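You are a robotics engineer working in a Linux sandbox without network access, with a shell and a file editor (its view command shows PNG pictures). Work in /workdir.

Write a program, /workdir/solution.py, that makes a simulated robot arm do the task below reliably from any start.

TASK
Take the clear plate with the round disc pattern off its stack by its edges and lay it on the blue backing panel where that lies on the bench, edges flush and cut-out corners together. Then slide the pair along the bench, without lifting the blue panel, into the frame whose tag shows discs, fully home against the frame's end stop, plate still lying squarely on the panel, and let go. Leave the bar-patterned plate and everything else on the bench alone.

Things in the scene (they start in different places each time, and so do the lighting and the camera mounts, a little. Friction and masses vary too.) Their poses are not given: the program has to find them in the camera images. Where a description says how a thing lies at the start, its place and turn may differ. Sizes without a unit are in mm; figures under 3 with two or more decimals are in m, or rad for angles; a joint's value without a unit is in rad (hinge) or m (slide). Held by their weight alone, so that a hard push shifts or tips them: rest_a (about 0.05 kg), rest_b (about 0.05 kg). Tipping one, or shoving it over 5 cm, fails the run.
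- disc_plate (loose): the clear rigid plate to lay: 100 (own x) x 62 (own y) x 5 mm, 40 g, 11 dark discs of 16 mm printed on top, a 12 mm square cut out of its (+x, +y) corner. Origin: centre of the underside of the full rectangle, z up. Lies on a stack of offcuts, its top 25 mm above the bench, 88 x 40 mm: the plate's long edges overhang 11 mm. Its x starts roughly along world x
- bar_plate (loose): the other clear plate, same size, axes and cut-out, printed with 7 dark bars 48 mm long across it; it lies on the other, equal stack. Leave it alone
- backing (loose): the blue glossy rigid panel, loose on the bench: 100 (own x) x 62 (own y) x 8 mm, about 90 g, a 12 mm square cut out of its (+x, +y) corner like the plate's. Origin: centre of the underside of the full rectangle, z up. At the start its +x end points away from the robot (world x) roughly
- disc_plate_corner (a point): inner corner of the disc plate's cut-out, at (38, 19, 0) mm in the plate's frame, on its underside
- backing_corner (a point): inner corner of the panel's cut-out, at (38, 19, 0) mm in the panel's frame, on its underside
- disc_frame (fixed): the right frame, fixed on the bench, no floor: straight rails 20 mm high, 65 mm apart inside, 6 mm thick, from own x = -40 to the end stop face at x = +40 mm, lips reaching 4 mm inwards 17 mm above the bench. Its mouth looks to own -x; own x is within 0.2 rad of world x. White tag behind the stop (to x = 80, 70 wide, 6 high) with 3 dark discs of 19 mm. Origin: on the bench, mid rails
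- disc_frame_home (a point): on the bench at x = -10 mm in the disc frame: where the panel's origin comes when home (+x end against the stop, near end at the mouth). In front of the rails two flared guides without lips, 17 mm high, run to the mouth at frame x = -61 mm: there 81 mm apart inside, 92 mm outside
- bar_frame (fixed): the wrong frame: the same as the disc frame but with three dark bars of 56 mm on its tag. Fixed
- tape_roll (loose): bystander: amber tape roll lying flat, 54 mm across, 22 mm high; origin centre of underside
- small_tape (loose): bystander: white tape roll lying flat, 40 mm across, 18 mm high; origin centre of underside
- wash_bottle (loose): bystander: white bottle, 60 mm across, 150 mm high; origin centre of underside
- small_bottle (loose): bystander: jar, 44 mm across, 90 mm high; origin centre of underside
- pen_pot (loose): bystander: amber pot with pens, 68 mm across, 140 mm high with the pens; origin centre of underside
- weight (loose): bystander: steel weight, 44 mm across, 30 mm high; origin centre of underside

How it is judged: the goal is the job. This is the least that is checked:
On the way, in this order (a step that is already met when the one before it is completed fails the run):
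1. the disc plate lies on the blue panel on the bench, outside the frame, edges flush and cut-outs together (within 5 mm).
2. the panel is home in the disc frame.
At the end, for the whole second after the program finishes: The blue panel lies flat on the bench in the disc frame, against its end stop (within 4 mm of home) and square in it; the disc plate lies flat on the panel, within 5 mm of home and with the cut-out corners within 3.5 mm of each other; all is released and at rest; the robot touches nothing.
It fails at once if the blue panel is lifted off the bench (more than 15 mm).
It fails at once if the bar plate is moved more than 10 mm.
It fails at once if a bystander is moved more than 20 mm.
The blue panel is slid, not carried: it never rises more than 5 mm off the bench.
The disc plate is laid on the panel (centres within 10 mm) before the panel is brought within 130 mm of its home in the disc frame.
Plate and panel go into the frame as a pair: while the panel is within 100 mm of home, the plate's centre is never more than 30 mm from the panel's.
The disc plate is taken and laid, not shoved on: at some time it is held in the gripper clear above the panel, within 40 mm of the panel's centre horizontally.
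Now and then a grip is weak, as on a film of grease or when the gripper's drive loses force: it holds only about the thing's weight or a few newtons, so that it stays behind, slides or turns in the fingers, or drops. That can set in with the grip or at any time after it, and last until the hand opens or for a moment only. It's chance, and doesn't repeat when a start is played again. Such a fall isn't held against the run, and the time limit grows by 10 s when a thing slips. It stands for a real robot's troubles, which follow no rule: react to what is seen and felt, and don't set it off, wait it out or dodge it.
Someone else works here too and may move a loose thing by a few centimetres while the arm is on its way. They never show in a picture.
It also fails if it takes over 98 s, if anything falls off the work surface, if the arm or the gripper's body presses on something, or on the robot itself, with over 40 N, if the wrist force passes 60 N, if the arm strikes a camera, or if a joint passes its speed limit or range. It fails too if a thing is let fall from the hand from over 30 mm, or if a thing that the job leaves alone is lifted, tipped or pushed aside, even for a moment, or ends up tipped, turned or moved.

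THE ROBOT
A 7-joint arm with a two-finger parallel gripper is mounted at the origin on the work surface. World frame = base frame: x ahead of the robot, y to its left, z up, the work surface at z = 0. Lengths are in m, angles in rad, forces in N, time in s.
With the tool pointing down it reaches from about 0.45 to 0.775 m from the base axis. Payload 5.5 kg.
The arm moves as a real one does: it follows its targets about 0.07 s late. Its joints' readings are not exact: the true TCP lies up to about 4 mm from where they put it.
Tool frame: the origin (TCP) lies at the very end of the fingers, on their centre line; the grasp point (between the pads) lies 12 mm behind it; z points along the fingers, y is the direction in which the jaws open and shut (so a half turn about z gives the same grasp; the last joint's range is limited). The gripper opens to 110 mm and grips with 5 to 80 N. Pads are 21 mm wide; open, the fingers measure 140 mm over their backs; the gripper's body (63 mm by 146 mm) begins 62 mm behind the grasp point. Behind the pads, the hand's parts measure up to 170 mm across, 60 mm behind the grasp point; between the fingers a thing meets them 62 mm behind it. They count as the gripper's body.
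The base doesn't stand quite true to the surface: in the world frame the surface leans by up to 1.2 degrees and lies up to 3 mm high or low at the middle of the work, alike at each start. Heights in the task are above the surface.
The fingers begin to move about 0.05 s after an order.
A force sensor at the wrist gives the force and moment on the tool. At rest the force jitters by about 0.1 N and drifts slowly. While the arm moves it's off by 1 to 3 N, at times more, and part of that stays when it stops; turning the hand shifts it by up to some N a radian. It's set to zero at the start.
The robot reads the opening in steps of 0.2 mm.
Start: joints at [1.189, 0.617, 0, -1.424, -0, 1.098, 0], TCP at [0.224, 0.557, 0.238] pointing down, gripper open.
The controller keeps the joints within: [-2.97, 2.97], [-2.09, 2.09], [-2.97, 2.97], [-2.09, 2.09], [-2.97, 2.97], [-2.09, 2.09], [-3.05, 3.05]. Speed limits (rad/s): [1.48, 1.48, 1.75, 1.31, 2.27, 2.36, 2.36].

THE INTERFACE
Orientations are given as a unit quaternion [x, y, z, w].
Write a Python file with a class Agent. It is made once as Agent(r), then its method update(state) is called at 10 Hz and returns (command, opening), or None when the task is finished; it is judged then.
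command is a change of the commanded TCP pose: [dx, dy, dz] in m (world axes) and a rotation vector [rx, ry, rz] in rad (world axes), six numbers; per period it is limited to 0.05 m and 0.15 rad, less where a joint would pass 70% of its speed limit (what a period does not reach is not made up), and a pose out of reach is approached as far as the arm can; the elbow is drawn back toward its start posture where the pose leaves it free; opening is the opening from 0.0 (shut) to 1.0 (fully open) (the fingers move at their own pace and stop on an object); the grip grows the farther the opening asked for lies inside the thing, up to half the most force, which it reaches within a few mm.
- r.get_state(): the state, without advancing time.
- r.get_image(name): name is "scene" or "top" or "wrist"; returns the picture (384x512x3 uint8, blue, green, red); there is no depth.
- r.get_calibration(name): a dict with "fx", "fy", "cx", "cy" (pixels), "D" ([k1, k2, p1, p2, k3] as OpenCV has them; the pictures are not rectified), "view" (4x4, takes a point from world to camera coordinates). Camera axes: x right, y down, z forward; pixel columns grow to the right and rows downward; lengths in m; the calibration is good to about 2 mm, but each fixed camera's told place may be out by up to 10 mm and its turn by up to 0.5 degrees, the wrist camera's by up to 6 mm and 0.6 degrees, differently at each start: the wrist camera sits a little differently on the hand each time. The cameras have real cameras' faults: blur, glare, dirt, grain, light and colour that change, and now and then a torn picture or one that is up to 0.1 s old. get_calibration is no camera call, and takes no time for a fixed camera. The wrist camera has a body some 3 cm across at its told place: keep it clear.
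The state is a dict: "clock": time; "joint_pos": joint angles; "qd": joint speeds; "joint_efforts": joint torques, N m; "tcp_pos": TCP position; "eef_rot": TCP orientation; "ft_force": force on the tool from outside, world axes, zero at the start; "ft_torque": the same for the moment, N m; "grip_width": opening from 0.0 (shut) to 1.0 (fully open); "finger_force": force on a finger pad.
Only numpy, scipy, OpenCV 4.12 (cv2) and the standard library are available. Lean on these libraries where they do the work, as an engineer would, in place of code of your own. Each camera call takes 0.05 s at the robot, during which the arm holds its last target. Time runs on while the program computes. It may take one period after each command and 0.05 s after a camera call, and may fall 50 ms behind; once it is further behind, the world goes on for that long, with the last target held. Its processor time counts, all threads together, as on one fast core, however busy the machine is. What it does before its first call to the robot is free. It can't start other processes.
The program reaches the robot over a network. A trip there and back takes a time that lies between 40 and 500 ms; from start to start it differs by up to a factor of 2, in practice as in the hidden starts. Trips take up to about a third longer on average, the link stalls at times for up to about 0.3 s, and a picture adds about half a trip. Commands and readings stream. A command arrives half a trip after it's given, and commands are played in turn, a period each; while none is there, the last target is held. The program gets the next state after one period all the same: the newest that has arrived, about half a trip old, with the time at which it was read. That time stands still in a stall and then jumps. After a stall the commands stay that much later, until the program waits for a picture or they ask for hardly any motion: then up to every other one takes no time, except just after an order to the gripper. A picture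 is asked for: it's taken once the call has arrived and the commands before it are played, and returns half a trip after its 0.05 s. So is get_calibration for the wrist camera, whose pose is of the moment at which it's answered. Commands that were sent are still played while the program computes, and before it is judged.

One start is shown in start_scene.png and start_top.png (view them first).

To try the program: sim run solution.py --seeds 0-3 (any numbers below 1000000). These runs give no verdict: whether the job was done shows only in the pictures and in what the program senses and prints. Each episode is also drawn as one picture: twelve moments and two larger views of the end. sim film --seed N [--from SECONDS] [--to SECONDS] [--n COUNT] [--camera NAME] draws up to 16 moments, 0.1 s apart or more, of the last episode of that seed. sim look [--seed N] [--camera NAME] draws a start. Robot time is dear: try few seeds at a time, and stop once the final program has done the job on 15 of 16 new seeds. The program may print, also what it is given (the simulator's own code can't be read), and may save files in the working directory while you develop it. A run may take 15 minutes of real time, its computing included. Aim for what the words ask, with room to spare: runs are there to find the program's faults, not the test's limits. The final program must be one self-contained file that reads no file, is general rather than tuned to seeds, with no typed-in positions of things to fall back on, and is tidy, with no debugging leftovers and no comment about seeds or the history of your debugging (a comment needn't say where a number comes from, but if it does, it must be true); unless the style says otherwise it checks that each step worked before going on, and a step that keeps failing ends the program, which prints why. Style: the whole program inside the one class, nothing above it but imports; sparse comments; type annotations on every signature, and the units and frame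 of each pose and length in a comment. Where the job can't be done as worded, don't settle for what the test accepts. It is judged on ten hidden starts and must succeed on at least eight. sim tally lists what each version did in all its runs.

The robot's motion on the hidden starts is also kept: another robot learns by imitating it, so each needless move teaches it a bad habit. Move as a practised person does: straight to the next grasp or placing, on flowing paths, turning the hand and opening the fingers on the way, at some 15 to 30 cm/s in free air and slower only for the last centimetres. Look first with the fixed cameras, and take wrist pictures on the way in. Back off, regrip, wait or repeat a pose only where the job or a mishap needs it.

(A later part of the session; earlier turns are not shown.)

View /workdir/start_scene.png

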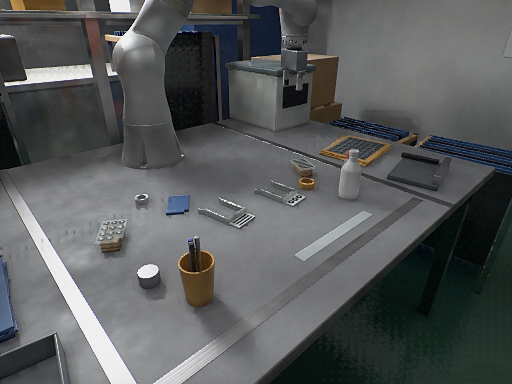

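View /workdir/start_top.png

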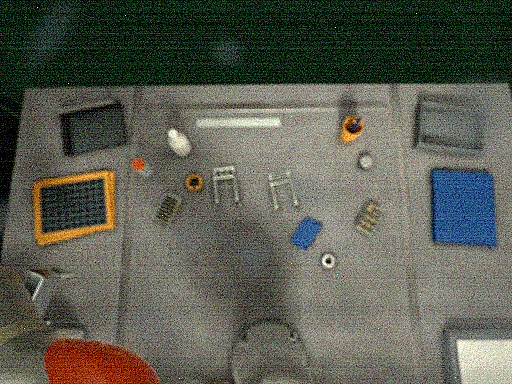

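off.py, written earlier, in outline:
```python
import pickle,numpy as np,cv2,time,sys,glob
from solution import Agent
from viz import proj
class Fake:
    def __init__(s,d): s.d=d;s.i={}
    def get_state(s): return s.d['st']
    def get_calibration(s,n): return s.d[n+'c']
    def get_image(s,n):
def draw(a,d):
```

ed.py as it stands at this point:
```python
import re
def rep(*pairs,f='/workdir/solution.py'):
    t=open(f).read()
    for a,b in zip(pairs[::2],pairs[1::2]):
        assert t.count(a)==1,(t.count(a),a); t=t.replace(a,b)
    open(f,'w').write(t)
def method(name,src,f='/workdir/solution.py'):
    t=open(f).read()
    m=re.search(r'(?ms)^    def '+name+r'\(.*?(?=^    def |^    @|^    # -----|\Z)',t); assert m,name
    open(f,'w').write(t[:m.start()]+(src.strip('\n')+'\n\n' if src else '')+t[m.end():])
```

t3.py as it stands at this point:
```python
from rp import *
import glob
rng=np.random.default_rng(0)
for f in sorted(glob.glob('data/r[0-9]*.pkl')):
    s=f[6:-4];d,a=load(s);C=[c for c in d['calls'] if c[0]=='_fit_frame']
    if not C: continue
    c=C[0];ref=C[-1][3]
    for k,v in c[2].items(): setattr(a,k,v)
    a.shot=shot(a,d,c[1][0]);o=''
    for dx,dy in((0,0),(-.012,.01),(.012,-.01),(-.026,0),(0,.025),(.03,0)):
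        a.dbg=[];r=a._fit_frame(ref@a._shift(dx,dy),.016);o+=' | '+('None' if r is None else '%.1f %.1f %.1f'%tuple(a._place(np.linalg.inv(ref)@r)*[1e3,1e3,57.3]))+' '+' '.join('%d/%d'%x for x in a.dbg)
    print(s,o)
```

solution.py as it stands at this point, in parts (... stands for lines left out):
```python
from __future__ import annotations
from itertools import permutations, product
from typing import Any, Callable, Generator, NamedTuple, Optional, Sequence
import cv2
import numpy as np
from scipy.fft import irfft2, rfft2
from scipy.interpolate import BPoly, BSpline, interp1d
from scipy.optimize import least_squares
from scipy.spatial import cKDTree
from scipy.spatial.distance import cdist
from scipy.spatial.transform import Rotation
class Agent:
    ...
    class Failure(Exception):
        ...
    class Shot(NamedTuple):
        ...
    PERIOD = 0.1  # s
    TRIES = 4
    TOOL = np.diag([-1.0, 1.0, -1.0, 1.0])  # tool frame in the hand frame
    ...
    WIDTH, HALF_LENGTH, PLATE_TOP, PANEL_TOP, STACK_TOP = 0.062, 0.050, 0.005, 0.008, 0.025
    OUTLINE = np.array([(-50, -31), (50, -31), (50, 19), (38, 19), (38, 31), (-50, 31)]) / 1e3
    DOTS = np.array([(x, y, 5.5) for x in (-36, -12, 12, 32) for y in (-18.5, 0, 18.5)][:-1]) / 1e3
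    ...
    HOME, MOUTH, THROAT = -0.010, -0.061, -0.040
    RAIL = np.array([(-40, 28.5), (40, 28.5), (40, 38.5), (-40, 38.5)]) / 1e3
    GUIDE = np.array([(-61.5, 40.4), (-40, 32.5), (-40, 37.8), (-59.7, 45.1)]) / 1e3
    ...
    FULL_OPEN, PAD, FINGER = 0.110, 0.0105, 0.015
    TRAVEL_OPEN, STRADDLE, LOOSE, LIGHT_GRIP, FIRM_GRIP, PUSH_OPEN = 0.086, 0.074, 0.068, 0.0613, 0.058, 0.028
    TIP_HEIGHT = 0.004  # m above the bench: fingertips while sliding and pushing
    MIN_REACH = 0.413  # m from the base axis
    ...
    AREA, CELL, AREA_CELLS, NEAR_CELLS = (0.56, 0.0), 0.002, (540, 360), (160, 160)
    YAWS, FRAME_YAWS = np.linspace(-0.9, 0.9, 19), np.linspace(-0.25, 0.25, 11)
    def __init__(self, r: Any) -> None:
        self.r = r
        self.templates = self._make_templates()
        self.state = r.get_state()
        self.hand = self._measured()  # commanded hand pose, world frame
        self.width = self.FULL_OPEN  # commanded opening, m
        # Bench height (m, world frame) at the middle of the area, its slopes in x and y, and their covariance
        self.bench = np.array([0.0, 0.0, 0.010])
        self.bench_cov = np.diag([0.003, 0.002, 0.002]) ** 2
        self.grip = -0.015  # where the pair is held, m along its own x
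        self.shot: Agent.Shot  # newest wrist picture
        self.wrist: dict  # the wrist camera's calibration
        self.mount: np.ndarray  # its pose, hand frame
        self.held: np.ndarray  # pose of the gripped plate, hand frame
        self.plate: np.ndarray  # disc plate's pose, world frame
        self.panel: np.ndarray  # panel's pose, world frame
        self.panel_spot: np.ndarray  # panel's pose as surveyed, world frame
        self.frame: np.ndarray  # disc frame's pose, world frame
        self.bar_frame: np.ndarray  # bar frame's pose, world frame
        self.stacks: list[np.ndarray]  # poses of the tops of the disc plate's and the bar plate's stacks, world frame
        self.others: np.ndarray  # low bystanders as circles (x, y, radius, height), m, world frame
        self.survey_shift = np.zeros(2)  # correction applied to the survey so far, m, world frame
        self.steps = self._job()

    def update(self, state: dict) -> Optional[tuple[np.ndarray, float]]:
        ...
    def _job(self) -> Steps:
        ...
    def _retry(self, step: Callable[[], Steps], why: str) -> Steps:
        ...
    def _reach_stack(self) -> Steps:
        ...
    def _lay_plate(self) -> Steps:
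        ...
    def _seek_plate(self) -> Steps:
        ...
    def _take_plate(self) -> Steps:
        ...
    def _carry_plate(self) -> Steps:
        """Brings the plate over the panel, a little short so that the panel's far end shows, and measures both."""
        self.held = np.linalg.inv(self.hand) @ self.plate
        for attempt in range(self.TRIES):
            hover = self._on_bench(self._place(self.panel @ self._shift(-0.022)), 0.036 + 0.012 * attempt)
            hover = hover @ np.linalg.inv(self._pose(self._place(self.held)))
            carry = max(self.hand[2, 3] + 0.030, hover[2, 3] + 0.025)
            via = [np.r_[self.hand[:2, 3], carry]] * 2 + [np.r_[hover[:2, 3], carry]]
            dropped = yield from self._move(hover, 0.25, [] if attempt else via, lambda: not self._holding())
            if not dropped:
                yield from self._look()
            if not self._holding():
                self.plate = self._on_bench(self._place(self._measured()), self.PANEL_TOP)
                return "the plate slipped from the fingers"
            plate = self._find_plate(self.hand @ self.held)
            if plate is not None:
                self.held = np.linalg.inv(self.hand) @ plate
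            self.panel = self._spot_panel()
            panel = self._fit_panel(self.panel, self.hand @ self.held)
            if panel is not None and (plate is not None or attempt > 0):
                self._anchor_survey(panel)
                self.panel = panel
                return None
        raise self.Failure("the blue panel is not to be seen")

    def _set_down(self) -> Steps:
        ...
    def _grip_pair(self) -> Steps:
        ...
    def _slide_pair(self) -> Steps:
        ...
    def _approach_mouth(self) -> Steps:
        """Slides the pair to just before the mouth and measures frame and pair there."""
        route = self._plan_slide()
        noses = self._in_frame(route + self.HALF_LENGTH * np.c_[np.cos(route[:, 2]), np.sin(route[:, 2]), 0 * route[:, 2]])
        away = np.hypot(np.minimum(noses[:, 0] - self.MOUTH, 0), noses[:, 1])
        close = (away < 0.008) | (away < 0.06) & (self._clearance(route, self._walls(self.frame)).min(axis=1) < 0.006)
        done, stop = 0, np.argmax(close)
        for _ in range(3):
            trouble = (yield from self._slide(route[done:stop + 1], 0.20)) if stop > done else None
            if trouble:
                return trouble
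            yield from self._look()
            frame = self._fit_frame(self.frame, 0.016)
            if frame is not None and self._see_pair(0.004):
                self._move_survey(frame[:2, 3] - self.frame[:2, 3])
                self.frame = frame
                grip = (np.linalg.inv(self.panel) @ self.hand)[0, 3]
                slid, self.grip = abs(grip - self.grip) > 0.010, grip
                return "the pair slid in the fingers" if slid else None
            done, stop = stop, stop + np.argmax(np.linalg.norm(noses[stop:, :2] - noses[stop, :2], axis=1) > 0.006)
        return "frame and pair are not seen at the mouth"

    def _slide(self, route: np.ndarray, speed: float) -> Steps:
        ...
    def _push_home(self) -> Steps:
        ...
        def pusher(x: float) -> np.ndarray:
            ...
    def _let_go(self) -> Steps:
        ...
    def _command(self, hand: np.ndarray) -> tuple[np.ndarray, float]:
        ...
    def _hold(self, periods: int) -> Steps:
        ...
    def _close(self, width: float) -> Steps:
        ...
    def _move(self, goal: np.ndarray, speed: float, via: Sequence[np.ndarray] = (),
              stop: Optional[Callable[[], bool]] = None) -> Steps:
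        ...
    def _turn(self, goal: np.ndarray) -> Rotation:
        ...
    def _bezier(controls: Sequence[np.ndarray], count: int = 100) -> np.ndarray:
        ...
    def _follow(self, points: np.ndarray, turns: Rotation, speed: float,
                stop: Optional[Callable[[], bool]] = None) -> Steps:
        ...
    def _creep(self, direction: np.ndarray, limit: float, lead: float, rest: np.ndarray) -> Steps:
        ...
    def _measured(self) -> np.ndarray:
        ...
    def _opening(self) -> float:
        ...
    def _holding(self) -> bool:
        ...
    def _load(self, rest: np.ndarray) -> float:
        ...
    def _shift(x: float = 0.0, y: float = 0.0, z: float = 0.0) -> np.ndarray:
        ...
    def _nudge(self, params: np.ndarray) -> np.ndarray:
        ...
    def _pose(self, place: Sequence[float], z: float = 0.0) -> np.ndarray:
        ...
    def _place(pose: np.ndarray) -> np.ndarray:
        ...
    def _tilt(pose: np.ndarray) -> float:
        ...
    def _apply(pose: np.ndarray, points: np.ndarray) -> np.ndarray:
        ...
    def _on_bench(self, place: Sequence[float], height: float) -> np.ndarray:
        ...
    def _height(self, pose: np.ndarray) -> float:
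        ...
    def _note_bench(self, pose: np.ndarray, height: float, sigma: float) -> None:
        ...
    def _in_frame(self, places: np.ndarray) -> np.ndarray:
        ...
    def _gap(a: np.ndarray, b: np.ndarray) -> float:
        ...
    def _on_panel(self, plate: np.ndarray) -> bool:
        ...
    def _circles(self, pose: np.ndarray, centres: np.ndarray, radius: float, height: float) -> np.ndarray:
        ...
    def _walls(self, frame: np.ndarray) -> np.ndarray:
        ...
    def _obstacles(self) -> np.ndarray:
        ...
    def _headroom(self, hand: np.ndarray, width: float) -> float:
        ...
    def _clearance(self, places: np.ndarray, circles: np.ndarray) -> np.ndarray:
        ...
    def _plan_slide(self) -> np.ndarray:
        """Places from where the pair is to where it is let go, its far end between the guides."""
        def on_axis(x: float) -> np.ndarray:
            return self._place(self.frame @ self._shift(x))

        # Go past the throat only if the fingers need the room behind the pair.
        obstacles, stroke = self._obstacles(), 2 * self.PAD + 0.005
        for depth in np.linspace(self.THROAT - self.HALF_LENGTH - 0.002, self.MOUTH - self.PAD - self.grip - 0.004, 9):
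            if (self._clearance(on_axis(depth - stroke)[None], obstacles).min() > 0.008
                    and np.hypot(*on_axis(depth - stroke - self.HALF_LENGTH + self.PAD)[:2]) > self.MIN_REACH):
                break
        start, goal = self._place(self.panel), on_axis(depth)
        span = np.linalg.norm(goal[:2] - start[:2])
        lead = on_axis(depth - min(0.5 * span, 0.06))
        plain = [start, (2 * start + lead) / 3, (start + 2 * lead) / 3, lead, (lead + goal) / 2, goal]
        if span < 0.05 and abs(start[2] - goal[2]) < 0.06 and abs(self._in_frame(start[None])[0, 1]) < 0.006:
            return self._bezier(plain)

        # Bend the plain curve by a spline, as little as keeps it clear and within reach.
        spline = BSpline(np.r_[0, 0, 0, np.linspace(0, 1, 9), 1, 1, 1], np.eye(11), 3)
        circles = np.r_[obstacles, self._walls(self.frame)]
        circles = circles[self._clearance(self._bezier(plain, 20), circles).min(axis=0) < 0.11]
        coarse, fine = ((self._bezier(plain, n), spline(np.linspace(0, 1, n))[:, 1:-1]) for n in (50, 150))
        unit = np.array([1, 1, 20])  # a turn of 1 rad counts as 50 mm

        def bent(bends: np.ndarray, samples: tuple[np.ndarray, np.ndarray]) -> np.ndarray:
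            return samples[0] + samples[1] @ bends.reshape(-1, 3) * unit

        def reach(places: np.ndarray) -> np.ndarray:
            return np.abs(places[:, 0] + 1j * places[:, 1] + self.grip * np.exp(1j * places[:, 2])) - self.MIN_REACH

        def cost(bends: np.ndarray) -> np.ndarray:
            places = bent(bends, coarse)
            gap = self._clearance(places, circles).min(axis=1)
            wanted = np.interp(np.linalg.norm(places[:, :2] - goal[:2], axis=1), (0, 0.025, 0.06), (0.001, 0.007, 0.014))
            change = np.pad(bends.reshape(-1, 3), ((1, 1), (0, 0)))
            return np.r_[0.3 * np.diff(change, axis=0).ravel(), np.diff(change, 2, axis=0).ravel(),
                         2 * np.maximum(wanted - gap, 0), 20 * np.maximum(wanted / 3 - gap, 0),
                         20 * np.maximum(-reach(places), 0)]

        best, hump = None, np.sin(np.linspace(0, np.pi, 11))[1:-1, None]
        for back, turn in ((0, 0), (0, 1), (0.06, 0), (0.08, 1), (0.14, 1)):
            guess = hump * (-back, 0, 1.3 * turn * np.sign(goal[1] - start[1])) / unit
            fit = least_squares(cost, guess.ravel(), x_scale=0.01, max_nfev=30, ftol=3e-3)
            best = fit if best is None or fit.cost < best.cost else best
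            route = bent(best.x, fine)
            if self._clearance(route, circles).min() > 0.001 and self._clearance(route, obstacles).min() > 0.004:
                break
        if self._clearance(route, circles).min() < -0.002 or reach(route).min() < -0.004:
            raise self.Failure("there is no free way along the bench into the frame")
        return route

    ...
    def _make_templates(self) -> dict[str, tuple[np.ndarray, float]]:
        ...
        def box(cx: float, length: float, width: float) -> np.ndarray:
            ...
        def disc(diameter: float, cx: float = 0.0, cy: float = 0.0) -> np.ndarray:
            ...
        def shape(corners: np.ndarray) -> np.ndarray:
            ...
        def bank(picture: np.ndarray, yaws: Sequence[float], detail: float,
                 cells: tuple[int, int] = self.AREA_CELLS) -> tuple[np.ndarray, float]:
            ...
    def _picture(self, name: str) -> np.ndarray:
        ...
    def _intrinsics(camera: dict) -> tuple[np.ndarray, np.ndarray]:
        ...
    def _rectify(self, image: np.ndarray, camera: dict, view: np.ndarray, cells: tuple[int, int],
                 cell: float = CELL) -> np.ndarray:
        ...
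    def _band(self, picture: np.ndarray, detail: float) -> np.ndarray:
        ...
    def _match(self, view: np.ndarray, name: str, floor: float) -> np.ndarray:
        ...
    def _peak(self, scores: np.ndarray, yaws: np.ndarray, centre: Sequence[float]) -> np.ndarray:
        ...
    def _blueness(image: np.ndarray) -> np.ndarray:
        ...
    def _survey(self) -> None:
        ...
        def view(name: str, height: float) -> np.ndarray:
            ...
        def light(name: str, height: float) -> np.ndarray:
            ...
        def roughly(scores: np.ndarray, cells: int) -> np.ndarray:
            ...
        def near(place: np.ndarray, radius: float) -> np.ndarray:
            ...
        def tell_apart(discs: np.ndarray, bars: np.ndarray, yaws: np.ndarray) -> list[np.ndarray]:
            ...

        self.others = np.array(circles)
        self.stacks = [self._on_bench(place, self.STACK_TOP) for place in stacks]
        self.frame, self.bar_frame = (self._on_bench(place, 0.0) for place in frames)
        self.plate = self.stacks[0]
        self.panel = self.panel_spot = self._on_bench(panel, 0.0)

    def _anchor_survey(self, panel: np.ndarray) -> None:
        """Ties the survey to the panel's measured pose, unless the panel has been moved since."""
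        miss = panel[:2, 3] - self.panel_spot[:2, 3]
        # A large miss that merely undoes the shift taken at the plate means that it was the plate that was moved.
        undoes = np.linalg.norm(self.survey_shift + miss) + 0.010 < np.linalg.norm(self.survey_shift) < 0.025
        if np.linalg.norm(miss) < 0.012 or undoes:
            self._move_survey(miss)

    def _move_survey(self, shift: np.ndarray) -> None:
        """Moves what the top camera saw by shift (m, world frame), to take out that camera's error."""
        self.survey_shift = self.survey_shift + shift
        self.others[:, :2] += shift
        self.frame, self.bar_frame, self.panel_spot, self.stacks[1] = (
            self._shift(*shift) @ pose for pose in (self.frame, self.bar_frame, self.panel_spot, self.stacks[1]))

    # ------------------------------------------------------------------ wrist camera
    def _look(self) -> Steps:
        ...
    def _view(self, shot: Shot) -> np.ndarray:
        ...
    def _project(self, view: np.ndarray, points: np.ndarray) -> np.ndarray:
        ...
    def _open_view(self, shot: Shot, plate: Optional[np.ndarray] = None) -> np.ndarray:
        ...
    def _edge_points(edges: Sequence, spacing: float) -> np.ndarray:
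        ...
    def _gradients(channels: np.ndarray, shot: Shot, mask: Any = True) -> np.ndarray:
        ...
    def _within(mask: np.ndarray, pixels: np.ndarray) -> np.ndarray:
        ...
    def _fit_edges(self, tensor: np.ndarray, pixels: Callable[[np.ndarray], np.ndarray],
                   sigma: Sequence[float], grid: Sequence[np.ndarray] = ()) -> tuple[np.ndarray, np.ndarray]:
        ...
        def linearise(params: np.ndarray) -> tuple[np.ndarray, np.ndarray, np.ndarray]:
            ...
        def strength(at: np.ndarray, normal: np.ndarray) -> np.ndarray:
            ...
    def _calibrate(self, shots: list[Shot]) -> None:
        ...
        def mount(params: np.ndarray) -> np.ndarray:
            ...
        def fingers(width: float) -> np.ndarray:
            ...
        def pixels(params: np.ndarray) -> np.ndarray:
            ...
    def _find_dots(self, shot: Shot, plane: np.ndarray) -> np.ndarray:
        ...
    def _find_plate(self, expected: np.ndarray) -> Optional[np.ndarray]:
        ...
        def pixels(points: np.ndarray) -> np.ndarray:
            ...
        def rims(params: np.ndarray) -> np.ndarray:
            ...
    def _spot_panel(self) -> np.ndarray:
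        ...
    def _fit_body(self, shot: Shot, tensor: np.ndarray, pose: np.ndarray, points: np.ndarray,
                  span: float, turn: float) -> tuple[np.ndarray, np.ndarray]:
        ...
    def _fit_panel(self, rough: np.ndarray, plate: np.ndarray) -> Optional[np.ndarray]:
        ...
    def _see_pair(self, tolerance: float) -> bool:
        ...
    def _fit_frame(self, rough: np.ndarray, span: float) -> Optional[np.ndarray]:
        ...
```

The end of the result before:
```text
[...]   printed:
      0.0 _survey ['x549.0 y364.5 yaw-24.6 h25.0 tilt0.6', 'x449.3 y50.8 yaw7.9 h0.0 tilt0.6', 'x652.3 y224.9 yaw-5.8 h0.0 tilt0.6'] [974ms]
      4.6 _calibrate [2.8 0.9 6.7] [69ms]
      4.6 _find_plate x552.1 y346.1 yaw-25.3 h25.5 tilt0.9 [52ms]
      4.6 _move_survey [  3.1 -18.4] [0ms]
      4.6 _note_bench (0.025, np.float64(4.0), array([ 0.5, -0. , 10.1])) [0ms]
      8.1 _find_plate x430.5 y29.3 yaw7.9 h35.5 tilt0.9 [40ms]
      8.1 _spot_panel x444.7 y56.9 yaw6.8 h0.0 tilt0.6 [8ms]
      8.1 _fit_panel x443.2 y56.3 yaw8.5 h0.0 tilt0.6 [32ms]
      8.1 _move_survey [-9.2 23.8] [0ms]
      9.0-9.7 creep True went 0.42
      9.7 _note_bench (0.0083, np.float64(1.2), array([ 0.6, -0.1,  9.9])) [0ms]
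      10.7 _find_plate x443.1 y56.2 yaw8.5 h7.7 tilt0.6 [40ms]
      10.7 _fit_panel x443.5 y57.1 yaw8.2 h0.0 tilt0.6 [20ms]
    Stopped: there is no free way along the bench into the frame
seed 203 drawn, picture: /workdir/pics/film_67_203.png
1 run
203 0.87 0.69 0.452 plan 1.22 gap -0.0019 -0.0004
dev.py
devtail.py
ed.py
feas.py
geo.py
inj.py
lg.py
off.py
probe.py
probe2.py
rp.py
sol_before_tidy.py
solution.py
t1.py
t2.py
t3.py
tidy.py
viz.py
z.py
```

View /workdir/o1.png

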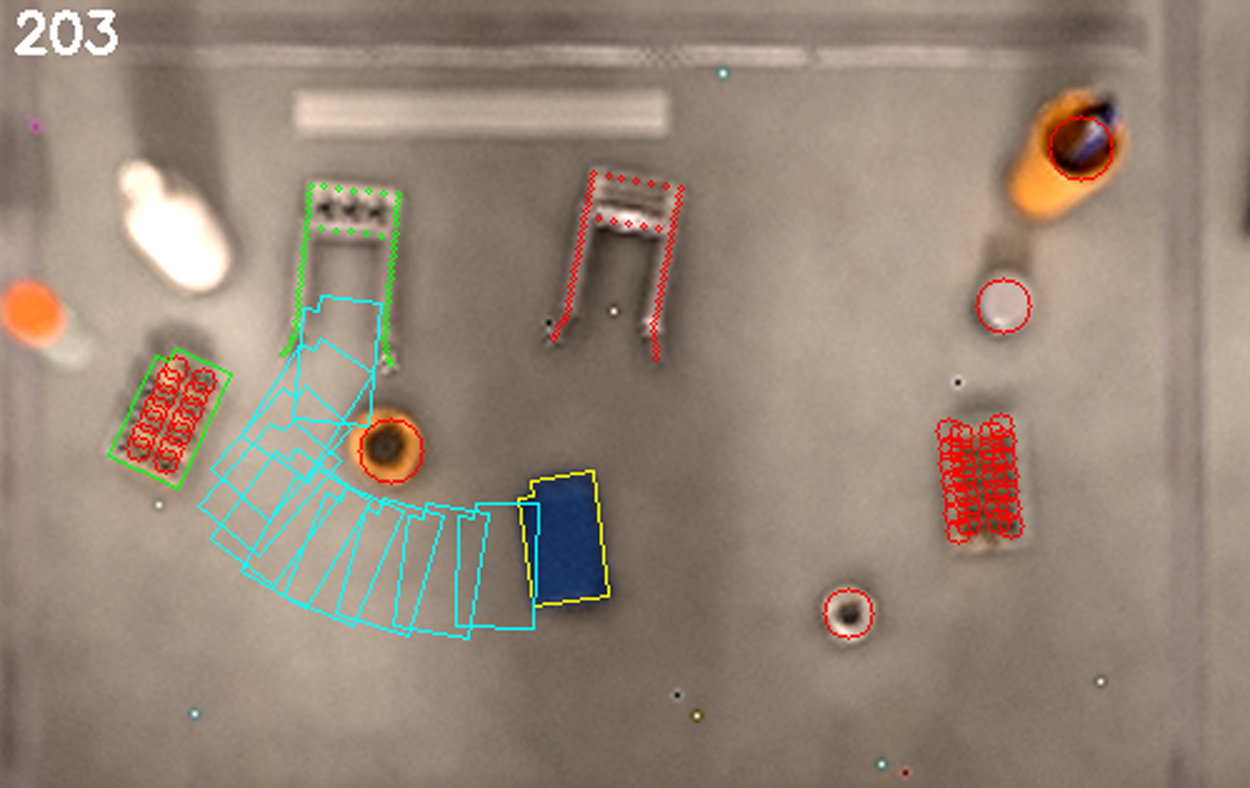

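```bash
cd /workdir && cat feas.py; cat rp.py; cat devtail.py; ls data | tr '\n' ' '; grep -h "upsets" all.txt final1.txt | sed 's/.*upsets//' | sort | uniq -c
```

```text
from off import *
from scipy import ndimage as ni
for s in sys.argv[1:]:
    d=pickle.load(open(f'data/s{s}.pkl','rb'));a=Agent(Fake(d));a._survey()
    C=np.r_[a._obstacles(),a._walls(a.frame)];st=a._place(a.panel);h=.002
    xs=np.arange(.33,.64,h);ys=np.arange(min(st[1],a.frame[1,3])-.08,max(st[1],a.frame[1,3])+.08,h);ts=np.arange(-2,2,.04)
    X,Y=np.meshgrid(xs,ys,indexing='ij');P=np.c_[X.ravel(),Y.ravel()]
    from scipy.spatial import cKDTree
    for g in(-.03,-.015,0,.015):
        a.grip=g;V=np.zeros((len(ts),)+X.shape,np.float32)
        for k,t in enumerate(ts):
            u=np.arange(-40,41)*h;U,W=np.meshgrid(u,u,indexing='ij');K=a._clearance(np.c_[U.ravel(),W.ravel(),np.full(U.size,t)],np.zeros((1,4))).reshape(U.shape)
            F=np.full((len(xs)+400,len(ys)+600),1.)
            for c in C:
                i,j=int(round((c[0]-xs[0])/h))+200,int(round((c[1]-ys[0])/h))+300
                if 40<=i<F.shape[0]-41 and 40<=j<F.shape[1]-41: np.minimum(F[i-40:i+41,j-40:j+41],K-c[2],out=F[i-40:i+41,j-40:j+41])
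            V[k]=F[200:-200,300:-300]
        R=np.hypot(X+g*np.cos(ts)[:,None,None],Y+g*np.sin(ts)[:,None,None])
        idx=lambda p:(int(round((p[2]+2)/.04)),int(round((p[0]-xs[0])/h)),int(round((p[1]-ys[0])/h)))
        go=a._place(a.frame@a._shift(-.092));out=[]
        for rm in(.41,0):
            best=None
            for m in np.arange(-.02,.004,.002):
                L,_=ni.label((V>m)&(R>rm),np.ones((3,3,3)))
                if L[idx(st)] and L[idx(st)]==L[idx(go)]: best=round(m*1e3)
                else: break
            out.append(best)
        print(s,g,out,'at goal',round(V[idx(go)]*1e3,1))
import pickle,numpy as np,cv2,sys,time
from off import *
def load(s):
    d=pickle.load(open(f'data/r{s}.pkl','rb'));a=Agent(Fake(d));a.wrist=d['wristc'];return d,a
def shot(a,d,v):
    if isinstance(v,list): return [shot(a,d,u) for u in v]
    if isinstance(v,tuple) and isinstance(v[0],str):
        a.r.i['wrist']=(v[1] if len(v)<5 else v[4])-1; return a.Shot(a._picture('wrist'),v[2],v[3])
    return v
def fmt(s,T):
    if T is None: return None
    p=s._place(T); return f"x{p[0]*1e3:.1f} y{p[1]*1e3:.1f} yaw{np.degrees(p[2]):.1f} h{s._height(T)*1e3:.1f} tilt{np.degrees(s._tilt(T)):.1f}"
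def replay(s,names=('_find_plate','_fit_panel','_fit_frame'),verbose=True):
    d,a=load(s);out=[]
    fe=a._fit_edges;fd=a._find_dots;cap={}
    def fe2(t,px,*k):
        p,seen=fe(t,px,*k);cap['e']=(px(p)[:,0],seen<1.2);return p,seen
    def fd2(*k): r=fd(*k);cap['d']=a._project(a._view(k[0])@k[1],np.c_[r,0*r[:,0]]) if len(r) else [];return r
    a._fit_edges=fe2;a._find_dots=fd2
    for nm,args,pre,o in d['calls']:
        if nm not in names: continue
        for k,v in pre.items(): setattr(a,k,v)
        A=[shot(a,d,v) for v in args];cap.clear();t=time.process_time();a.shot=A[0];a.dbg=[];A=A[:1]+[a.frame]+A[1:] if nm=='_fit_frame' and len(A)==2 else A;r=getattr(a,nm)(*A[1:]);t=time.process_time()-t
        if verbose: print(s,nm,fmt(a,r),'| was',fmt(a,o),f'{t*1e3:.0f}ms',cap['e'][1].sum() if 'e' in cap else '')
        I=A[0].image;I=np.clip(I*130/np.median(I),0,255).astype(np.uint8)
        if 'e' in cap:
            for p,k in zip(*cap['e']):
                if 0<=p[0]<511 and 0<=p[1]<383: I[int(p[1]+.5),int(p[0]+.5)]=(0,255,0) if k else (0,0,255)
        for p in cap.get('d',[]): cv2.circle(I,tuple(np.rint(p).astype(int)),2,(0,0,255),-1)
        cv2.putText(I,f'{s}{nm} {r is not None}',(5,20),0,.6,(0,255,255),1);out.append((I,r,nm))
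    return out
def sheet(o,n=4,f='o0.png'):
    o=list(o)
    while len(o)%n:o.append(0*o[0])
    cv2.imwrite(f,np.vstack([np.hstack(o[i:i+n]) for i in range(0,len(o),n)]))
if __name__=="__main__":
    sheet([x[0] for s in sys.argv[1:] for x in replay(s)])

import pickle, time
_Base = Agent
class _Rec:
    def __init__(s, r): s.r=r; s.d={}
    def get_state(s):
        st=s.r.get_state(); s.d.setdefault('st',st); return st
    def get_calibration(s,n): s.d[n+'c']=s.r.get_calibration(n); return s.d[n+'c']
    def get_image(s,n):
        im=s.r.get_image(n); s.d.setdefault(n,[]).append(im); return im
class Agent(_Base):
    def __init__(s,r):
        np.set_printoptions(precision=1,suppress=True,linewidth=200)
        s.rec=_Rec(r); super().__init__(s.rec); s.log=[]; s.calls=[]; s.fn=None; s.n=0
        for nm in ('_find_plate','_fit_panel','_fit_frame','_spot_panel','_calibrate','_note_bench','_move_survey','_survey','_plan_slide'): s.wrap(nm)
    def fmt(s,T):
        if T is None: return None
        p=s._place(T); return f"x{p[0]*1e3:.1f} y{p[1]*1e3:.1f} yaw{np.degrees(p[2]):.1f} h{s._height(T)*1e3:.1f} tilt{np.degrees(s._tilt(T)):.1f}"
    def wrap(s,nm):
        f=getattr(s,nm)
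        def g(*a):
            pre={k:getattr(s,k,None) for k in('mount','bench','bench_cov','panel','frame','plate')}
            t=time.process_time(); o=f(*a); t=time.process_time()-t
            x={'_plan_slide':lambda:np.array([s._clearance(o,s._obstacles()).min(),s._clearance(o,s._walls(s.frame)).min(),s.grip])*1e3,'_calibrate':lambda:((s.mount[:3,3]-pre['mount'][:3,3])*1e3),'_note_bench':lambda:(a[1],round((a[0][2,3]-a[1])*1e3,1),s.bench*1e3),'_move_survey':lambda:a[0]*1e3,'_survey':lambda:[s.fmt(T) for T in (s.plate,s.panel,s.frame)]}.get(nm,lambda:s.fmt(o))()
            print(f"  {s.state['clock']:.1f} {nm} {x} [{t*1e3:.0f}ms]")
            cv=lambda v:('shot',len(s.rec.d['wrist'])-1,v.hand,v.width) if isinstance(v,s.Shot) else [cv(u) for u in v] if isinstance(v,list) else v
            s.calls.append((nm,[cv(v) for v in ([s.shot] if nm in ('_find_plate','_fit_panel','_fit_frame','_spot_panel') else [])+list(a)],pre,o)); s.dirty=True
            return o
        setattr(s,nm,g)
    def _creep(s,d,*k):
        a=s.hand[:3,3]; t=s.state['clock']; o=yield from super()._creep(d,*k)
        print(f"  {t:.1f}-{s.state['clock']:.1f} creep {o} went {(s.hand[:3,3]-a)@d*1e3:.2f}"); return o
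    def save(s):
        if s.fn is None: s.fn=f"/workdir/data/r_{int(s.rec.d['top'][0].sum())}.pkl"; print(s.fn)
        pickle.dump(dict(s.rec.d,log=s.log,calls=s.calls),open(s.fn,'wb'))
    def update(s,st):
        try: o=super().update(st)
        except Exception: s.save(); raise
        g=s.steps;nm=[]
        while g is not None and hasattr(g,'gi_code'): nm.append(g.gi_code.co_name); g=g.gi_yieldfrom
        s.log.append((st,s.hand,s.width,'/'.join(nm[2:])))
        if o is None or getattr(s,'dirty',0) or len(s.log)%5==0: s.save(); s.dirty=False
        return o
probe2.pkl r0.pkl r1.pkl r10.pkl r100.pkl r101.pkl r102.pkl r103.pkl r11.pkl r16.pkl r2.pkl r203.pkl r28.pkl r3.pkl r35.pkl r4.pkl r43.pkl r5.pkl r7.pkl r8.pkl r9.pkl s0.pkl s1.pkl s10.pkl s11.pkl s13.pkl s14.pkl s16.pkl s19.pkl s2.pkl s20.pkl s25.pkl s28.pkl s29.pkl s3.pkl s35.pkl s37.pkl s4.pkl s41.pkl s43.pkl s5.pkl s6.pkl s7.pkl s8.pkl s9.pkl top12.png top13.png top14.png top15.png top16.png top17.png top18.png top19.png top20.png top21.png top22.png top23.png top24.png top25.png top26.png top27.png top28.png top29.png top30.png top31.png top32.png top33.png top34.png top35.png top36.png top37.png top38.png top39.png top40.png top41.png top42.png top43.png top44.png top45.png top46.png top47.png w0.png w1.png w10.png w11.png w2.png w3.png w4.png w5.png w6.png w7.png w8.png w9.png       1 : ['backing was moved 16 mm at 5.9 s']
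      1 : ['backing was moved 18 mm at 3.6 s']
      1 : ['backing was moved 19 mm at 3.7 s']
      1 : ['backing was moved 19 mm at 3.9 s']
      1 : ['backing was moved 19 mm at 4.2 s']
      1 : ['backing was moved 20 mm at 4.4 s']
      1 : ['backing was moved 22 mm at 3.4 s']
      1 : ['backing was moved 22 mm at 4.0 s']
      1 : ['backing was moved 22 mm at 4.2 s']
      1 : ['backing was moved 23 mm at 6.8 s']
      1 : ['backing was moved 23 mm at 6.9 s']
      1 : ['backing was moved 25 mm at 3.3 s']
      1 : ['backing was moved 25 mm at 3.7 s']
      1 : ['backing was moved 26 mm at 6.1 s']
```

```bash
cd /workdir && cat > feas2.py <<'EOF'
from off import *
from scipy import ndimage as ni
from multiprocessing import Pool
def run(arg):
    s,g=arg
    d=pickle.load(open((glob.glob(f'data/s{s}.pkl')+[f'data/r{s}.pkl'])[0],'rb'));a=Agent(Fake(d));a._survey()
    O=a._obstacles();W=a._walls(a.frame);st=a._place(a.panel);h=.001
    if g is None: a.FINGER=-.01;g_=0
    else: g_=g
    a.grip=g_
    xs=np.arange(.30,.68,h);ys=np.arange(min(st[1],a.frame[1,3])-.13,max(st[1],a.frame[1,3])+.13,h);ts=np.arange(-1.8,1.8,.03)
    X,Y=np.meshgrid(xs,ys,indexing='ij');N=110
    u=np.arange(-N,N+1)*h;U,Q=np.meshgrid(u,u,indexing='ij')
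    def field(C):
        V=np.zeros((len(ts),)+X.shape,np.float32)
        for k,t in enumerate(ts):
            P=np.c_[U.ravel(),Q.ravel(),np.full(U.size,t)]
            K=[a._clearance(P,np.array([[0,0,0,z]])).reshape(U.shape) for z in(0,a.STACK_TOP+a.PLATE_TOP)]
            F=np.full((len(xs)+600,len(ys)+600),1.)
            for c in C:
                i,j=int(round((c[0]-xs[0])/h))+300,int(round((c[1]-ys[0])/h))+300
                if N<=i<F.shape[0]-N-1 and N<=j<F.shape[1]-N-1: v=F[i-N:i+N+1,j-N:j+N+1];np.minimum(v,K[int(c[3]==a.STACK_TOP+a.PLATE_TOP)]-c[2],out=v)
            V[k]=F[300:-300,300:-300]
        return V
    VO,VW=field(O),field(W)
    R=np.hypot(X+g_*np.cos(ts)[:,None,None],Y+g_*np.sin(ts)[:,None,None])
    idx=lambda p:(int(round((p[2]+1.8)/.03)),int(round((p[0]-xs[0])/h)),int(round((p[1]-ys[0])/h)))
    go=a._place(a.frame@a._shift(-.092 if g is None else min(-.092,-.076-g)));out=[]
    for wm,rm in((0,.41),(.002,.41),(0,0)):
        ok=(VW>wm-.0005)&(R>rm);lo,hi=-.04,.02
        for _ in range(6):
            m=(lo+hi)/2;L,_=ni.label((VO>m)&ok,np.ones((3,3,3)))
            if L[idx(st)] and L[idx(st)]==L[idx(go)]: lo=m
            else: hi=m
        out.append(round(lo*1e3))
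    return s,g,out
if __name__=="__main__":
    import os;print(os.cpu_count())
    with Pool(4) as p:
        for r in p.imap(run,[(s,g) for s in sys.argv[1:] for g in(None,-.04,-.015,.015,.035)]): print(r,flush=True)
EOF
time python3 feas2.py 203 6 19 41
```

```bash
cd /workdir && cat > t4.py <<'EOF'
from rp import *
o=[]
for f in sorted(glob.glob('data/r[0-9]*.pkl')):
    s=f[6:-4];d,a=load(s);C=[c for c in d['calls'] if c[0]=='_find_plate']
    if not C or C[0][3] is None: continue
    c=C[0]
    for k,v in c[2].items(): setattr(a,k,v)
    a.shot=sh=shot(a,d,c[1][0]);plate=c[3]
    plane=a._on_bench(a._place(plate),a._height(plate))
    w=cv2.GaussianBlur(-a._blueness(sh.image)*a._open_view(sh),(0,0),2)
    R=a._rectify(w,a.wrist,a._view(sh)@plane,a.NEAR_CELLS)
    x,y=np.meshgrid(*[(np.arange(160)-80)*.002]*2)
    T=a._band(cv2.GaussianBlur(((abs(x)<=.044)&(abs(y)<=.02)).astype(np.float32),(0,0),.5),.015)
    from scipy.fft import rfft2
    a.templates['sn']=(np.array([rfft2(np.fft.ifftshift(T/40/np.linalg.norm(T))).conj()]),.015)
    S=a._match(R,'sn',.1);print(s,(a._peak(S,np.zeros(1),(0,0))*1e3).round(1),S.max().round(2))
    I=a._rectify(sh.image,a.wrist,a._view(sh)@plane,(200,200),.0008);o+=[np.clip(I*130/np.median(I),0,255).astype(np.uint8)]
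sheet(o,7)
EOF
python3 t4.py
```

View /workdir/o0.png

```text
4
('203', None, [-10, -10, -10])
('203', -0.04, [-25, -25, -25])
('203', -0.015, [-16, -16, -16])
('203', 0.015, [-10, -10, -10])
('203', 0.035, [-10, -10, -10])
('6', None, [-7, -7, -7])
('6', -0.04, [-8, -8, -8])
('6', -0.015, [-7, -8, -7])
('6', 0.015, [-11, -14, -11])
('6', 0.035, [-26, -26, -26])
('19', None, [-18, -18, -18])
('19', -0.04, [-19, -19, -19])
('19', -0.015, [-18, -18, -18])
('19', 0.015, [-18, -22, -18])
('19', 0.035, [-37, -37, -37])
('41', None, [-3, -3, -3])
('41', -0.04, [-22, -22, -22])
('41', -0.015, [-20, -20, -20])
('41', 0.015, [-8, -9, -8])
('41', 0.035, [-6, -6, -6])

real	4m22.738s
user	14m22.432s
sys	2m43.292s
```

```text
0 [-56.7 105.4   0. ] 0.18
1 [ 9.7 -0.7  0. ] 0.33
10 [128.  -54.4   0. ] 0.22
100 [-42.2 113.1   0. ] 0.32
101 [ 9.6 -1.1  0. ] 0.24
102 [9.1 2.5 0. ] 0.23
103 [-0.4 51.9  0. ] 0.18
11 [2.6 1.4 0. ] 0.19
16 [0.6 2.2 0. ] 0.19
2 [4.9 2.5 0. ] 0.09
203 [ 14.6 133.8   0. ] 0.25
28 [ 52.3 -51.    0. ] 0.16
3 [8.6 1.1 0. ] 0.23
35 [-113. -140.    0.] 0.15
4 [-8.3 80.8  0. ] 0.26
43 [ 74.9 -79.5   0. ] 0.27
5 [-2.5 -1.6  0. ] 0.24
7 [4.8 2.4 0. ] 0.16
8 [4.1 2.5 0. ] 0.18
9 [8.  2.4 0. ] 0.13
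```

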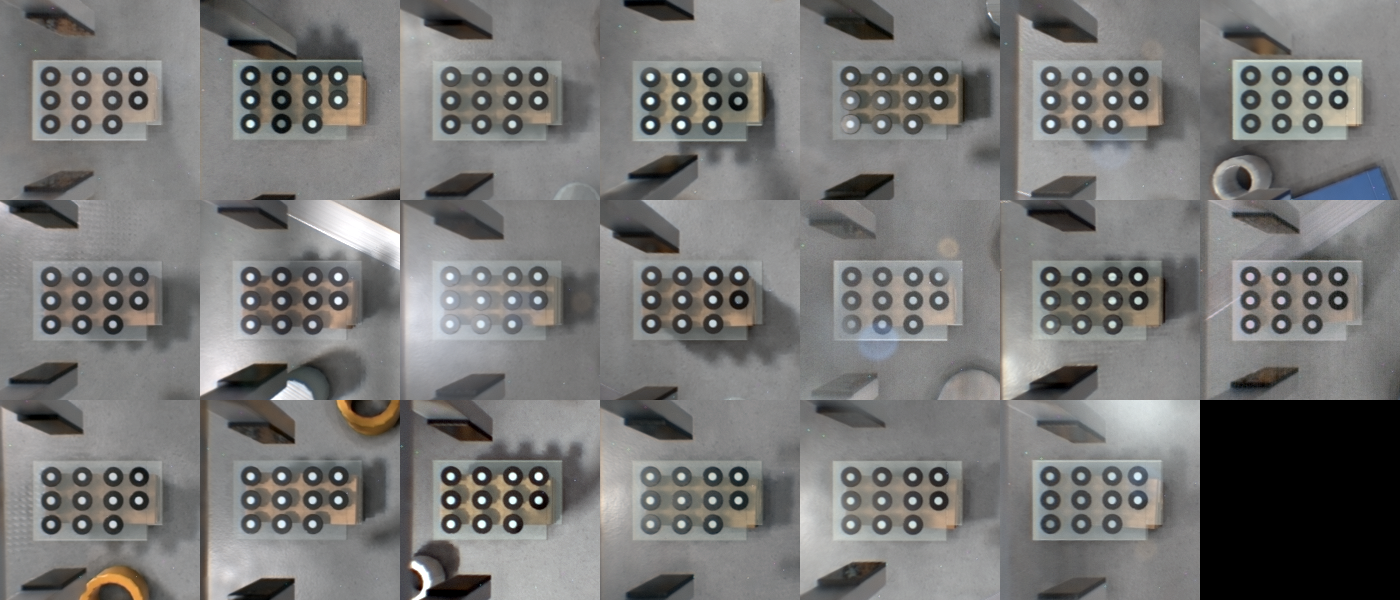

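```bash
cd /workdir && python3 - <<'EOF'
t=open('feas2.py').read()
t=t.replace("a._shift(-.092 if g is None else min(-.092,-.076-g))","a._shift(-.04 if g is None else -.073-g)")
t=t.replace("xs=np.arange(.30,.68,h)","xs=np.arange(.33,a.frame[0,3],h)").replace("for wm,rm in((0,.41),(.002,.41),(0,0)):","for wm,rm in((0,.41),(-.002,.41)):")
t=t.replace("(None,-.04,-.015,.015,.035)","(None,-.04,-.015,.0,.015)")
t=t.replace("if L[idx(st)] and L[idx(st)]==L[idx(go)]: lo=m","k,i,j=idx(go)\n            if L[idx(st)] and (L[k-8:k+9,i:i+2,j-8:j+9]==L[idx(st)]).any(): lo=m")
open('feas2.py','w').write(t)
EOF
time python3 feas2.py 203 6 19 41
```

```text
4
('203', None, [0, 11])
('203', -0.04, [-15, -2])
('203', -0.015, [-2, 4])
('203', 0.0, [-6, 0])
('203', 0.015, [-2, 2])
multiprocessing.pool.RemoteTraceback: 
"""
Traceback (most recent call last):
  File "/workdir/feas2.py", line 34, in run
    if L[idx(st)] and (L[k-8:k+9,i:i+2,j-8:j+9]==L[idx(st)]).any(): lo=m
       ~^^^^^^^^^
IndexError: index 203 is out of bounds for axis 1 with size 193
"""

The above exception was the direct cause of the following exception:

Traceback (most recent call last):
  File "/workdir/feas2.py", line 41, in <module>
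    for r in p.imap(run,[(s,g) for s in sys.argv[1:] for g in(None,-.04,-.015,.0,.015)]): print(r,flush=True)
             ~~~~~~^^^^^^^^^^^^^^^^^^^^^^^^^^^^^^^^^^^^^^^^^^^^^^^^^^^^^^^^^^^^^^^^^^^^^
IndexError: index 203 is out of bounds for axis 1 with size 193

real	1m46.098s
user	6m13.053s
sys	0m42.872s
```

```bash
cd /workdir && sed -i 's/xs=np.arange(.33,a.frame\[0,3\],h)/xs=np.arange(.33,max(st[0]+.01,a.frame[0,3]),h)/' feas2.py && time python3 feas2.py 6 19 41
```

```text
4
('6', None, [-3, -3])
('6', -0.04, [-5, -5])
('6', -0.015, [-5, -5])
('6', 0.0, [-7, -5])
('6', 0.015, [-11, -5])
('19', None, [-1, 1])
('19', -0.04, [-12, -9])
('19', -0.015, [-11, -6])
('19', 0.0, [-13, -11])
('19', 0.015, [-18, -15])
('41', None, [5, 11])
('41', -0.04, [-19, -14])
('41', -0.015, [-15, -13])
('41', 0.0, [-13, -12])
('41', 0.015, [-8, -5])

real	2m58.744s
user	10m31.635s
sys	1m2.240s
```

```bash
cd /workdir && python3 - <<'EOF'
import re
t=open('all.txt').read()
for b in re.split(r'(?m)^(?=seed \d+: )',t)[1:]:
    print(b.split(':')[0],re.findall(r'moved (\d+) mm',b),re.findall(r'_move_survey (\[.*?\])',b),re.findall(r'_plan_slide (\[.*?\])',b)[:2])
EOF
python3 off.py 0 1 2 3 4 5 7 8 9 10 11 13 14 16 20 25 28 29 35 37 43 100 101 102 103
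```

```text
seed 7 [] [] []
seed 7 [] [] []
seed 0 [] [] []
seed 1 [] [] []
seed 2 ['19'] [] []
seed 3 ['25'] [] []
seed 4 [] [] []
seed 5 [] [] []
seed 2 ['19'] [] []
seed 3 ['25'] [] []
seed 8 ['16'] [] []
seed 9 ['22'] [] []
seed 16 ['20'] [] []
seed 35 ['22'] [] []
seed 28 [] [] ['[67.2  2.4 15. ]', '[66.5  2.4 14.9]']
seed 43 [] [] ['[97.7  2.4 15. ]', '[101.    2.4  14.9]']
seed 10 [] [] ['[ 53.8   2.4 -15. ]', '[ 65.4   2.4 -14.9]']
seed 11 [] [] ['[ 44.5   2.4 -15. ]', '[109.4   2.4 -15.1]']
seed 100 [] [] ['[ 78.1   2.4 -15. ]', '[ 83.7   2.4 -15.3]']
seed 101 [] [] ['[ 90.1   2.4 -15. ]', '[ 93.9   2.4 -15.2]']
seed 102 ['26'] [] ['[9.  1.5 0. ]', '[11.6  1.5 -0.1]']
seed 103 ['18'] [] ['[ 15.    2.4 -15. ]', '[ 36.2   2.4 -15.1]']
seed 0 [] [] ['[ 36.9   2.4 -15. ]', '[ 97.    2.4 -15.1]']
seed 1 [] [] []
seed 5 [] [] ['[ 63.7   2.4 -15. ]', '[145.8   2.4 -15.2]']
seed 7 [] [] []
seed 10 [] [] ['[ 53.8   2.4 -15. ]', '[ 65.3   2.4 -14.8]']
seed 1 [] [] ['[ 62.5   2.4 -15. ]', '[ 64.9  -0.6 -15. ]']
seed 7 [] [] []
seed 9 ['22'] [] ['[ 70.8   2.4 -15. ]', '[111.5   2.4 -15. ]']
seed 28 [] [] []
seed 1 [] ['[  5.8 -19.7]', '[4.9 5.3]', '[ 2.6 -0.4]'] ['[ 63.3   2.4 -15. ]', '[ 68.8   2.4 -15.2]']
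seed 7 [] ['[-1.8 -3.9]', '[6.8 3.9]'] []
seed 28 [] ['[ 9.1 -9.3]', '[-2.1 -2.5]', '[ 0.4 -0.6]', '[ 0.1 -0.1]'] ['[ 71.8   2.4 -15. ]', '[ 71.1   2.4 -15. ]']
seed 2 ['19'] ['[-10.7  -5.5]', '[4.7 2.6]'] ['[ 60.7   2.4 -15. ]', '[ 59.    2.4 -15.1]']
seed 203 ['23'] ['[  3.1 -18.4]', '[-9.2 23.8]'] []
0 2.01 0.607 0.478 plan 0.11 gap 0.0368 0.0024
1 1.27 0.691 0.528 plan 0.07 gap 0.0598 0.0024
2 1.46 0.723 0.441 plan 0.13 gap 0.06 0.0024
3 1.78 0.692 0.515 plan 0.11 gap 0.0505 0.0024
4 0.82 0.679 0.532 plan 0.09 gap 0.0228 0.0024
5 2.06 0.666 0.556 plan 0.09 gap 0.0609 0.0024
7 3.29 0.716 0.436 plan 0.1 gap 0.0254 0.0024
8 1.51 0.617 0.487 plan 0.08 gap 0.1211 0.0024
9 2.16 0.678 0.502 plan 0.07 gap 0.0884 0.0024
10 1.41 0.638 0.44 plan 0.08 gap 0.0538 0.0024
11 5.66 0.645 0.491 plan 0.08 gap 0.0446 0.0024
13 4.03 0.616 0.44 plan 0.14 gap 0.0648 0.0024
14 1.58 0.61 0.45 plan 0.09 gap 0.0252 0.0024
16 1.87 0.559 0.441 plan 0.73 gap 0.0132 0.0012
20 1.97 0.638 0.453 plan 0.11 gap 0.0255 0.0024
25 3.18 0.65 0.471 plan 0.1 gap 0.0575 0.0024
28 3.58 0.648 0.494 plan 0.07 gap 0.0719 0.0024
29 1.51 0.617 0.464 plan 0.11 gap 0.0319 0.0024
35 2.56 0.557 0.458 plan 0.5 gap 0.0738 0.0015
37 2.2 0.676 0.462 plan 0.11 gap 0.0631 0.0024
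43 3.09 0.612 0.446 plan 0.11 gap 0.0976 0.0024
100 0.9 0.645 0.483 plan 0.22 gap 0.0786 0.0024
101 1.04 0.598 0.455 plan 0.12 gap 0.0905 0.0024
102 0.93 0.584 0.457 plan 0.39 gap 0.0091 0.0015
103 0.92 0.566 0.43 plan 0.61 gap 0.0287 0.0024
```

```bash
cd /workdir && python3 - <<'EOF'
from ed import rep,method
method('_anchor_survey','''
    def _anchor_survey(self, panel: np.ndarray) -> None:
        """Ties the survey to the panel's measured pose (world frame), unless plate and panel disagree.

        Then one of them has been moved, more likely the panel; the other reading is kept for the frame to settle.
        """
        self.doubt = panel[:2, 3] - self.panel_spot[:2, 3]
        if np.linalg.norm(self.doubt) < 0.012:
            self._move_survey(self.doubt)
            self.doubt = -self.doubt
''')
rep('''        self.survey_shift = self.survey_shift + shift
''','',
'''        self.survey_shift = np.zeros(2)  # correction applied to the survey so far, m, world frame
''','''        self.doubt = np.zeros(2)  # shift by which the survey may still be out, m, world frame
''',
'''            frame = self._fit_frame(self.frame, 0.016)
''','''            frame = self._fit_frame(self.frame, 0.016)
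            if frame is None:
                frame = self._fit_frame(self._shift(*self.doubt) @ self.frame, 0.016)
''',
'''        if self._clearance(route, circles).min() < -0.002 or reach(route).min() < -0.004:
''','''        # The fixed guides may be brushed, loose things may not.
        if (self._clearance(route, circles).min() < -0.002 or self._clearance(route, obstacles).min() < 0.002
                or reach(route).min() < -0.004):
''')
EOF
grep -n survey_shift solution.py; python3 t3.py; python3 off.py 203 102 16 35
```

```text
0  | 0.4 -0.1 -0.1  | 0.4 -0.1 -0.1  | 0.4 -0.1 -0.1  | None  | None  | None 
1  | -0.2 0.1 -0.0  | -0.2 0.1 -0.1  | -0.2 0.1 -0.1  | None  | None  | None 
10  | 0.4 0.2 0.0  | 0.4 0.3 0.0  | 0.4 0.2 0.0  | None  | None  | None 
100  | 0.4 0.1 -0.2  | 0.4 0.1 -0.2  | 0.4 0.1 -0.2  | None  | None  | None 
101  | 0.2 0.3 -0.1  | 0.3 0.3 -0.1  | 0.2 0.3 -0.1  | None  | None  | None 
102  | 0.1 0.2 -0.0  | 0.1 0.2 -0.0  | 0.1 0.2 -0.0  | None  | None  | None 
103  | 0.1 0.0 0.0  | None  | 0.1 0.0 0.0  | None  | None  | None 
11  | 0.3 0.4 0.3  | 0.3 0.4 0.3  | 0.3 0.4 0.3  | None  | None  | None 
16  | 0.1 0.1 0.2  | 0.1 0.1 0.2  | 0.1 0.1 0.2  | None  | None  | None 
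2  | 0.3 0.2 0.2  | 0.3 0.2 0.2  | 0.3 0.2 0.2  | None  | None  | None 
28  | 0.2 0.0 -0.3  | 0.2 0.0 -0.3  | 0.2 0.0 -0.3  | None  | None  | None 
3  | 0.5 0.6 0.3  | 0.5 0.6 0.3  | 0.5 0.6 0.3  | None  | None  | None 
35  | 0.2 0.1 -0.0  | 0.2 0.1 -0.0  | 0.2 0.1 -0.0  | None  | None  | None 
4  | 1.5 0.5 0.4  | 1.5 0.5 0.4  | 1.5 0.5 0.4  | None  | None  | None 
43  | 0.2 0.0 0.0  | 0.2 0.0 0.0  | 0.2 0.0 0.0  | None  | None  | None 
5  | 0.5 -0.2 0.2  | 0.5 -0.1 0.3  | 0.6 -0.1 0.3  | None  | None  | None 
7  | 0.0 0.0 0.0  | -0.0 0.0 0.0  | 0.0 0.0 0.0  | -15.3 0.0 -0.0  | 7.3 9.9 -0.2  | 15.0 -0.0 -0.1 
8  | 0.2 0.0 -0.0  | 0.2 0.0 -0.0  | 0.2 0.0 -0.0  | None  | None  | None 
9  | 0.4 0.3 0.5  | 0.4 0.4 0.5  | 0.4 0.4 0.5  | None  | None  | None 
203 0.93 0.69 0.452there is no free way along the bench into the frame
102 1.82 0.584 0.457 plan 0.34 gap 0.0091 0.0015
16 1.56 0.559 0.441 plan 0.75 gap 0.0132 0.0012
35 1.74 0.557 0.458 plan 0.51 gap 0.0738 0.0015
```

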